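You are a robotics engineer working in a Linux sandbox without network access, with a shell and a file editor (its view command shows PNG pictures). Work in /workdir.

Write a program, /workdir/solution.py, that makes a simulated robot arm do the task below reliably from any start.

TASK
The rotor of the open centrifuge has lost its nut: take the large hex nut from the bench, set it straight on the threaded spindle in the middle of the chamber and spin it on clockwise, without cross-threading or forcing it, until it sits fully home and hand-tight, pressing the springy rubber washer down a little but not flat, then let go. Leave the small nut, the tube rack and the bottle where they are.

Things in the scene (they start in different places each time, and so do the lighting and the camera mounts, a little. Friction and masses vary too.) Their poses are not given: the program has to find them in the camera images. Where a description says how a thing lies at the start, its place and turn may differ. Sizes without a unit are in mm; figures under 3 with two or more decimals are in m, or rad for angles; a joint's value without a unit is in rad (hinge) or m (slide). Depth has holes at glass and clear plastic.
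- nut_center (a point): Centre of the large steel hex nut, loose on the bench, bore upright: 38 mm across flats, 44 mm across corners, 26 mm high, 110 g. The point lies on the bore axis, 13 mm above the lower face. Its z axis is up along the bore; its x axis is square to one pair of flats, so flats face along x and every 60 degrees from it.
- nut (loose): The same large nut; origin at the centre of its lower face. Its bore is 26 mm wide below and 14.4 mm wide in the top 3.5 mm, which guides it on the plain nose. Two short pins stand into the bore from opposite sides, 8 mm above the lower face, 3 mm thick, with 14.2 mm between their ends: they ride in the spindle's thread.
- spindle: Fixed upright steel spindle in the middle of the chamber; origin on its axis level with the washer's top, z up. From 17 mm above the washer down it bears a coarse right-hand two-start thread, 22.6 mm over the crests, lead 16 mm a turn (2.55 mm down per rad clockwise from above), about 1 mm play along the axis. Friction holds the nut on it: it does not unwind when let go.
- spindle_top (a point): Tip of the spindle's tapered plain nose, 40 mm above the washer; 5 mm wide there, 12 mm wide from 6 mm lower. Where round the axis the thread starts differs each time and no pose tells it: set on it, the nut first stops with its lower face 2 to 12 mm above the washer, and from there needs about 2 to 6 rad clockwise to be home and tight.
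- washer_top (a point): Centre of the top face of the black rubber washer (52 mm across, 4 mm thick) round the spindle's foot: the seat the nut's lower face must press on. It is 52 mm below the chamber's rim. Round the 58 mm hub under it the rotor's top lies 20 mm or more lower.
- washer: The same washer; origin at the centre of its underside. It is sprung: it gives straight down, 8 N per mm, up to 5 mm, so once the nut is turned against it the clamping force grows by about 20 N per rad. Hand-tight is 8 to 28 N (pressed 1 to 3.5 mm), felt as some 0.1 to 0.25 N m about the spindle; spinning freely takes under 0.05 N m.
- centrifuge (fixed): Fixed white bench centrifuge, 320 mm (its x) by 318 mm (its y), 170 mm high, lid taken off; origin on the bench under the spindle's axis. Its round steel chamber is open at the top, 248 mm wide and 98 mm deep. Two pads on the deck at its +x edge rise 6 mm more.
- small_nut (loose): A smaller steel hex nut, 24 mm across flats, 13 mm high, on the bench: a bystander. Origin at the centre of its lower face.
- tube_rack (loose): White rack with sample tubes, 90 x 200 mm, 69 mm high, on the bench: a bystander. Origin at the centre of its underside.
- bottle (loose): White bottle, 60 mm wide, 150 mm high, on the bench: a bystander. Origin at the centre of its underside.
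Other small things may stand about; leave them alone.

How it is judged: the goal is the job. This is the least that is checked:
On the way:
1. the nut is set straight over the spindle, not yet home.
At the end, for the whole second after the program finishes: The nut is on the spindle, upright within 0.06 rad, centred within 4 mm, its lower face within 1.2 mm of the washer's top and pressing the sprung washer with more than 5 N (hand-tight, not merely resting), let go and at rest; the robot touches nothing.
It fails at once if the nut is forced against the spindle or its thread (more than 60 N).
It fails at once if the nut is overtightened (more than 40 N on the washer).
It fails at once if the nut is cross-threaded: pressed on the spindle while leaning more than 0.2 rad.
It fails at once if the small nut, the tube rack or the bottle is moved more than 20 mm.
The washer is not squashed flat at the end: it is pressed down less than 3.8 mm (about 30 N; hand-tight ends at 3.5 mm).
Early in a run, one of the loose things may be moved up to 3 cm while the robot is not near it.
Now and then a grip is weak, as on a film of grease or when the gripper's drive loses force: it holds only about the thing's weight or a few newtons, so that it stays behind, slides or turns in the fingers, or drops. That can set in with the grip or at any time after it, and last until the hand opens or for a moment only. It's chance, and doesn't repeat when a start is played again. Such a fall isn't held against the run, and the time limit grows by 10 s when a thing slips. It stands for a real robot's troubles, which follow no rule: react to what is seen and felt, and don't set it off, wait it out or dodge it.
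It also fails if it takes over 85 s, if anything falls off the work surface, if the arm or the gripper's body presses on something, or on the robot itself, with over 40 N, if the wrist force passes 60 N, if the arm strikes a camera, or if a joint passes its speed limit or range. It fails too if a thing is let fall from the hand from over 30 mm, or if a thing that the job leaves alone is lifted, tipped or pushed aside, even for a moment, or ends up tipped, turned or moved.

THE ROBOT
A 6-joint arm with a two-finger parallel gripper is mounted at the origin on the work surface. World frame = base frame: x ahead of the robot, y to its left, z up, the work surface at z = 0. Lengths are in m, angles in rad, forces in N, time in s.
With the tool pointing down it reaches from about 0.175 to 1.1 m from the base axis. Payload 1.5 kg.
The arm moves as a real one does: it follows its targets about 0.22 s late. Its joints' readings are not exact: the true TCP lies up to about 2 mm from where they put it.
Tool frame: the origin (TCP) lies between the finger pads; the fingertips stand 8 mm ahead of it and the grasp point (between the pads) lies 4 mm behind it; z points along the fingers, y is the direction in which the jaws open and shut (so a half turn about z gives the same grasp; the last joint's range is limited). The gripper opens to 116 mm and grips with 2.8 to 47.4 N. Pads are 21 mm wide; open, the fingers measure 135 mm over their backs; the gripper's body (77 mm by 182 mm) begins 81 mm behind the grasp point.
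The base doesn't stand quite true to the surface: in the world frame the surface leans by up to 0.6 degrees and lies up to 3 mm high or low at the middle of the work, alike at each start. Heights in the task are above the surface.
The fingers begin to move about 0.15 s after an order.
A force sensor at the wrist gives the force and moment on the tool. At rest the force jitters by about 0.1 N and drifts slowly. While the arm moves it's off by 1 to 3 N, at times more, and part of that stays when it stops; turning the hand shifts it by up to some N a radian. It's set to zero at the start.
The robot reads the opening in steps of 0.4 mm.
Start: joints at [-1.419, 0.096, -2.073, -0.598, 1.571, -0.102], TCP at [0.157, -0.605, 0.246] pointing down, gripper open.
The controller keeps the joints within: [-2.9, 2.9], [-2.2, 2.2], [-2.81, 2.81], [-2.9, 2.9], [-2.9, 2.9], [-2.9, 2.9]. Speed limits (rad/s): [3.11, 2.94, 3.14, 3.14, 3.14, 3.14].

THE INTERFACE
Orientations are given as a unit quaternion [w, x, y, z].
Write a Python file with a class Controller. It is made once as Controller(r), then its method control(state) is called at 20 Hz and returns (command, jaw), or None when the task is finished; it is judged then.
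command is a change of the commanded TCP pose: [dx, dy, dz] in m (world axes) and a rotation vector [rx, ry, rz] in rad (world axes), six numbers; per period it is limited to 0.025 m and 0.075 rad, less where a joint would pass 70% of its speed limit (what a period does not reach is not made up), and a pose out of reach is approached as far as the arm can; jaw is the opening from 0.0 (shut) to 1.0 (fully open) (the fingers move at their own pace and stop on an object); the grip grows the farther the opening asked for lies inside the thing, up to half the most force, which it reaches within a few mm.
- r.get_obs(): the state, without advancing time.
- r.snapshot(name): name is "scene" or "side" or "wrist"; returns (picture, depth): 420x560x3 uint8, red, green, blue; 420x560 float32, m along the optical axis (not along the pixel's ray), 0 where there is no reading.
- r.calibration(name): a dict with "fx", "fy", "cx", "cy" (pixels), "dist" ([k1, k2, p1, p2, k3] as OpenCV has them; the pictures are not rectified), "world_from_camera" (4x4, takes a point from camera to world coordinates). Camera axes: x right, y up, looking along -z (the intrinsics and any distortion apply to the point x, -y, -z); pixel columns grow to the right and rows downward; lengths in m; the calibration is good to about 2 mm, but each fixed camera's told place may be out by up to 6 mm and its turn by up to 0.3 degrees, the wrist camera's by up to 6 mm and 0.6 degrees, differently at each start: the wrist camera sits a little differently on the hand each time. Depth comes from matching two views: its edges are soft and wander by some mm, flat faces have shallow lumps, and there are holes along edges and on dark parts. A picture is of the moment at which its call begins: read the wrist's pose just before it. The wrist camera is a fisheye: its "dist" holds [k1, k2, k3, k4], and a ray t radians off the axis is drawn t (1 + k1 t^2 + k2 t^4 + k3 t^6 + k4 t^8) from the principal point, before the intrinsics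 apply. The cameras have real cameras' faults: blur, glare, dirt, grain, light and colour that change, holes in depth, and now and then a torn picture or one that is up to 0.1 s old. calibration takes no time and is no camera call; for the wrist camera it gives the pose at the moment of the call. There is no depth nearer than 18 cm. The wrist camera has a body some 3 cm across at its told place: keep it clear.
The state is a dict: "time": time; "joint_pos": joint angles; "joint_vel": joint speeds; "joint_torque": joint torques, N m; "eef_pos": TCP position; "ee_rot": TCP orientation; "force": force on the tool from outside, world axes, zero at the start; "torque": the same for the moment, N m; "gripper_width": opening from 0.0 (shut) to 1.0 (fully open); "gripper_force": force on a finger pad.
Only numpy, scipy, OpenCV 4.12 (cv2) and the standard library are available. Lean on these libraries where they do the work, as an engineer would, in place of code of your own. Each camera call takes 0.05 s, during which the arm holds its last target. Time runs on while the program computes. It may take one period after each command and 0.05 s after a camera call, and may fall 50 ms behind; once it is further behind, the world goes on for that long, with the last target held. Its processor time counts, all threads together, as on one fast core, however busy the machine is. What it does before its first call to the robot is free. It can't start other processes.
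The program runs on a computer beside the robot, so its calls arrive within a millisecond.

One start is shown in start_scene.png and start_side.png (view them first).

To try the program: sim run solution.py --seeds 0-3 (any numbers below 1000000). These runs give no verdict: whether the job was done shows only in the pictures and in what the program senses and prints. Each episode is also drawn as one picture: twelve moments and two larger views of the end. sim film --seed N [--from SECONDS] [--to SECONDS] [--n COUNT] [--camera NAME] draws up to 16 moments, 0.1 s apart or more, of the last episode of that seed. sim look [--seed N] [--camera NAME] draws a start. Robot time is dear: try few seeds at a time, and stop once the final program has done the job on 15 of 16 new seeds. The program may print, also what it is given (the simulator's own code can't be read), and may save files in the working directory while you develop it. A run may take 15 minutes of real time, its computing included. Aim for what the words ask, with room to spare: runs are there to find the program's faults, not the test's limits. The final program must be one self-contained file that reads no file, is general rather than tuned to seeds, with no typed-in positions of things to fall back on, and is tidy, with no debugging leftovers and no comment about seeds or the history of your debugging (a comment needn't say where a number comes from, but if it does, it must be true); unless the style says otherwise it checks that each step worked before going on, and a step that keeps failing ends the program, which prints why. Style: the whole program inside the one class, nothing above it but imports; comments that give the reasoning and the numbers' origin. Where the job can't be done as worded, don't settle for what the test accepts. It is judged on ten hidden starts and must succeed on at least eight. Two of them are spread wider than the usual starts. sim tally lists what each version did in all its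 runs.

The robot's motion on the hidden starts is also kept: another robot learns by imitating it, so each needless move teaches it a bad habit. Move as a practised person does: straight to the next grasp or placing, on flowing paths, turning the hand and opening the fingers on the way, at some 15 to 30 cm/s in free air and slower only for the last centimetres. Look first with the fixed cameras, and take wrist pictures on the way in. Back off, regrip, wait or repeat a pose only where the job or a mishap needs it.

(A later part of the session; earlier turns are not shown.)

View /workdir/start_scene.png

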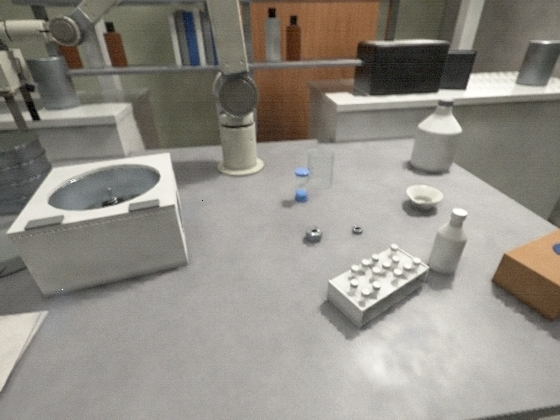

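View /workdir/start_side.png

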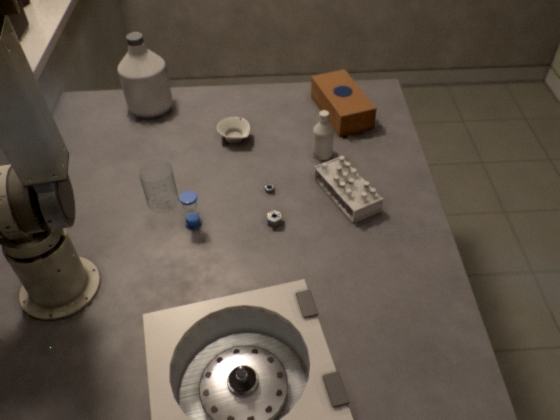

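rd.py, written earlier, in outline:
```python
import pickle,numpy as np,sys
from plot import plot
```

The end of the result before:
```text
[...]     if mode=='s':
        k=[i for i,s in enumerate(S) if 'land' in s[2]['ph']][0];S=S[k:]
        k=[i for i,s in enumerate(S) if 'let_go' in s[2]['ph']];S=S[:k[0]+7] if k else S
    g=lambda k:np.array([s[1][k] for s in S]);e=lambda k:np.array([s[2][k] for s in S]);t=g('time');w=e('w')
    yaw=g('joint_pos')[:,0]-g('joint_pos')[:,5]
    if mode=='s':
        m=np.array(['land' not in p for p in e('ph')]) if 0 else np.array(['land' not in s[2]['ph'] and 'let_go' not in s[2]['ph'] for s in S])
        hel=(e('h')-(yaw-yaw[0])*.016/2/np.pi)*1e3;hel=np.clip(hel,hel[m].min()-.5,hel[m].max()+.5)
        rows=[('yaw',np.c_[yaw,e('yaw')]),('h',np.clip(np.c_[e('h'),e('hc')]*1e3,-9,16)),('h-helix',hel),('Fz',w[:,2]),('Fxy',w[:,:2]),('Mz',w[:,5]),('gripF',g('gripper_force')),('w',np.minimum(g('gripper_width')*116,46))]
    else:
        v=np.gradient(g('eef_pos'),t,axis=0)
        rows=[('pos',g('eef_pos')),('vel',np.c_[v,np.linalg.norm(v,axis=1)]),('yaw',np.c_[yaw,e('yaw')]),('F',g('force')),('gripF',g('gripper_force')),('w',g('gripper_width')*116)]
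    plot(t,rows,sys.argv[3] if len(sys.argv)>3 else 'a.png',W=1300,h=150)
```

```bash
cd /workdir && cat > jam.py <<'E'
import sys,glob,numpy as np
from rd import load
np.set_printoptions(suppress=True,precision=2,linewidth=200)
S=[r for r in load(sys.argv[1]) if r[0]=='step']
k=[i for i,s in enumerate(S) if 'screw' in s[2]['ph']][0]
y0=None
for s in S[k-14:k+int(sys.argv[2])]:
    st,e=s[1],s[2]; y=st['joint_pos'][0]-st['joint_pos'][5]; y0=y0 or y
    print('%.2f %-8s h %.2f hc %.2f  y %.3f yc %.3f  F %s  M %s  w %.1f'%(st['time'],e['ph'][1] if len(e['ph'])>1 else '',e['h']*1e3,e['hc']*1e3,y-y0,e['yaw']-y0,e['w'][:3],np.round(e['w'][3:],3),st['gripper_width']*116))
E
python3 jam.py 7015 30; ls -t logs | head -50; sim tally | tail -20
```

```text
13.63 land     h 12.74 hc 10.26  y 0.000 yc -0.000  F [ 0.37 -0.3   0.13]  M [-0.01  0.01  0.02]  w 37.8
13.68 land     h 12.45 hc 9.96  y 0.000 yc -0.000  F [ 0.36 -0.12  0.12]  M [-0.01 -0.    0.01]  w 37.8
13.73 land     h 12.11 hc 9.66  y 0.000 yc -0.000  F [ 0.59 -0.15 -0.07]  M [-0.01  0.01  0.01]  w 37.8
13.78 land     h 11.74 hc 9.36  y 0.000 yc -0.000  F [ 0.38 -0.49 -0.01]  M [-0.01 -0.01  0.01]  w 37.8
13.83 land     h 11.46 hc 9.06  y 0.000 yc -0.000  F [ 0.36 -0.46  0.01]  M [-0.01 -0.01  0.  ]  w 37.8
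13.88 land     h 11.15 hc 8.76  y 0.000 yc -0.000  F [ 0.36 -0.25  0.42]  M [0.05 0.01 0.  ]  w 37.8
13.93 land     h 10.82 hc 8.46  y 0.000 yc -0.000  F [0.3  0.29 0.15]  M [ 0.12  0.04 -0.  ]  w 37.8
13.98 land     h 10.46 hc 8.16  y 0.000 yc -0.000  F [0.26 0.4  0.25]  M [0.14 0.05 0.01]  w 37.8
14.03 land     h 10.08 hc 7.86  y 0.000 yc -0.000  F [0.38 0.29 0.08]  M [0.15 0.06 0.01]  w 37.8
14.08 land     h 9.80 hc 7.56  y 0.000 yc -0.000  F [0.19 0.43 0.16]  M [0.17 0.07 0.01]  w 37.8
14.13 land     h 9.50 hc 7.26  y 0.000 yc -0.000  F [-0.27  0.72  1.45]  M [0.26 0.17 0.02]  w 37.8
14.18 land     h 9.28 hc 6.96  y 0.000 yc -0.000  F [-1.08  1.74  2.87]  M [0.42 0.37 0.03]  w 37.8
14.23 land     h 9.02 hc 6.66  y -0.000 yc -0.000  F [-2.15  2.39  4.42]  M [0.58 0.57 0.05]  w 37.8
14.28 land     h 8.82 hc 7.32  y -0.000 yc -0.000  F [-3.4   3.41  5.62]  M [0.76 0.74 0.06]  w 37.8
14.33 screw    h 8.56 hc 7.32  y 0.000 yc -0.007  F [-3.68  3.84  5.6 ]  M [0.94 0.84 0.08]  w 37.8
14.38 screw    h 8.13 hc 7.32  y 0.000 yc -0.019  F [-3.79  3.77  3.84]  M [0.9  0.86 0.07]  w 37.8
14.43 screw    h 7.61 hc 7.29  y -0.000 yc -0.038  F [-2.54  2.56  1.15]  M [0.64 0.57 0.05]  w 37.8
14.48 screw    h 7.32 hc 7.23  y -0.002 yc -0.063  F [-1.55  2.25  0.53]  M [0.45 0.46 0.06]  w 37.8
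14.53 screw    h 7.20 hc 7.14  y -0.007 yc -0.094  F [-2.51  1.87  0.05]  M [0.33 0.58 0.06]  w 37.8
14.58 screw    h 7.21 hc 7.03  y -0.016 yc -0.132  F [-2.44  2.11 -0.25]  M [0.42 0.58 0.08]  w 37.8
14.63 screw    h 7.18 hc 6.89  y -0.030 yc -0.175  F [-2.31  2.41 -0.18]  M [0.56 0.6  0.11]  w 37.8
14.68 screw    h 7.21 hc 6.83  y -0.048 yc -0.195  F [-3.51  3.27  0.74]  M [0.72 0.7  0.17]  w 37.8
14.73 screw    h 7.16 hc 6.83  y -0.073 yc -0.195  F [-3.49  3.3   0.99]  M [0.91 0.75 0.26]  w 37.8
14.78 screw    h 7.16 hc 6.83  y -0.101 yc -0.195  F [-4.29  4.67  2.83]  M [1.06 0.98 0.37]  w 37.8
14.83 screw    h 7.10 hc 6.83  y -0.127 yc -0.195  F [-5.36  5.68  4.  ]  M [1.2  1.07 0.44]  w 37.8
14.88 screw    h 7.05 hc 6.83  y -0.148 yc -0.195  F [-5.65  6.98  4.93]  M [1.34 1.19 0.47]  w 37.8
14.93 screw    h 7.01 hc 6.83  y -0.163 yc -0.195  F [-6.5   5.21  4.05]  M [1.04 1.34 0.44]  w 37.8
14.98 let_go   h 6.90 hc 6.83  y -0.174 yc -0.195  F [-6.32  3.2   3.52]  M [0.71 1.45 0.44]  w 37.8
15.03 let_go   h 6.75 hc 6.83  y -0.181 yc -0.195  F [-3.11  2.3  -2.5 ]  M [0.45 0.82 0.37]  w 37.8
15.08 let_go   h 6.46 hc 6.83  y -0.186 yc -0.195  F [-1.59  2.58 -4.43]  M [0.47 0.52 0.19]  w 37.8
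15.13 let_go   h 6.11 hc 6.83  y -0.190 yc -0.195  F [ 1.49  3.02 -8.53]  M [ 0.6  -0.17  0.1 ]  w 37.8
15.18 let_go   h 6.77 hc 6.83  y -0.192 yc -0.195  F [-0.42  0.17  0.97]  M [ 0.03 -0.03 -0.01]  w 40.7
15.23 let_go   h 7.21 hc 6.83  y -0.193 yc -0.195  F [ 0.31 -0.35  1.49]  M [-0.01 -0.02 -0.  ]  w 45.9
15.28 let_go   h 7.22 hc 8.33  y -0.194 yc -0.195  F [ 0.63 -0.37  1.12]  M [-0.01 -0.02  0.01]  w 51.0
15.33 let_go   h 7.20 hc 11.33  y -0.194 yc -0.195  F [ 0.14 -0.21  1.01]  M [-0.01 -0.01  0.01]  w 52.8
15.38 let_go   h 7.20 hc 15.83  y -0.194 yc -0.195  F [ 0.4  -0.32  1.09]  M [-0.    0.    0.01]  w 53.6
15.43 let_go   h 7.18 hc 21.83  y -0.195 yc -0.195  F [ 0.15 -0.21  0.79]  M [-0.01  0.    0.01]  w 53.9
15.48 let_go   h 7.17 hc 29.33  y -0.195 yc -0.195  F [ 0.62 -0.21  1.14]  M [-0.02 -0.04  0.  ]  w 53.9
15.53 let_go   h 7.27 hc 36.46  y -0.195 yc -0.195  F [ 0.43 -0.14  0.3 ]  M [-0.01 -0.02  0.01]  w 53.9
15.58 let_go   h 8.64 hc 42.52  y -0.195 yc -0.195  F [ 0.11 -0.13 -0.17]  M [-0.    0.01  0.  ]  w 53.9
15.63 let_go   h 12.40 hc 47.66  y -0.195 yc -0.195  F [ 0.23 -0.    0.53]  M [-0.01  0.01 -0.  ]  w 53.9
15.68 let_go   h 18.53 hc 52.04  y -0.195 yc -0.195  F [1.82 0.17 1.02]  M [-0.01 -0.01 -0.01]  w 53.9
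15.73 let_go   h 26.05 hc 55.76  y -0.195 yc -0.195  F [1.92 0.66 1.86]  M [-0.01 -0.01 -0.  ]  w 53.9
15.78 let_go   h 33.85 hc 58.92  y -0.195 yc -0.195  F [1.26 1.06 1.61]  M [-0.02 -0.03 -0.  ]  w 53.9
7015.pkl
3481.pkl
12775.pkl
3224.pkl
9591.pkl
10141.pkl
32233.pkl
6089.pkl
1333.pkl
97798.pkl
30013.pkl
21504.pkl
31837.pkl
97441.pkl
27951.pkl
29370.pkl
96406.pkl
15028.pkl
94472.pkl
14438.pkl
14929.pkl
10624.pkl
versions 1-4: 14 runs
version 5, dev.py: 2 runs, on seeds 1,3; peak wrist force 19 N, highest fall 0 mm, largest shift of a thing to be left alone 0 mm
version 6, dev.py: 6 runs, on seeds 4-9; peak wrist force 21 N, highest fall 0 mm, largest shift of a thing to be left alone 0 mm
version 7, dev.py: 6 runs, on seeds 4-5,10-13; peak wrist force 15 N, highest fall 0 mm, largest shift of a thing to be left alone 0 mm
version 8, i1.py: 1 runs, on seeds 14; peak wrist force 3 N, highest fall 147 mm, largest shift of a thing to be left alone 0 mm
version 9, i2.py: 1 runs, on seeds 15; peak wrist force 45 N, highest fall 0 mm, largest shift of a thing to be left alone 0 mm
version 10, i3.py: 1 runs, on seeds 16; peak wrist force 2 N, highest fall 73 mm, largest shift of a thing to be left alone 0 mm
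version 11, i4.py: 1 runs, on seeds 17; peak wrist force 25 N, highest fall 15 mm, largest shift of a thing to be left alone 0 mm
version 12, dev.py: 1 runs, on seeds 15; peak wrist force 12 N, highest fall 0 mm, largest shift of a thing to be left alone 0 mm
version 13, l1.py: 1 runs, on seeds 18; peak wrist force 15 N, highest fall 0 mm, largest shift of a thing to be left alone 0 mm
version 14, l2.py: 1 runs, on seeds 19; peak wrist force 14 N, highest fall 0 mm, largest shift of a thing to be left alone 0 mm
version 15, i1.py: 1 runs, on seeds 20; peak wrist force 12 N, highest fall 49 mm, largest shift of a thing to be left alone 0 mm
version 16, i2.py: 1 runs, on seeds 21; peak wrist force 9 N, highest fall 11 mm, largest shift of a thing to be left alone 0 mm
The program as it stands hasn't run.
```

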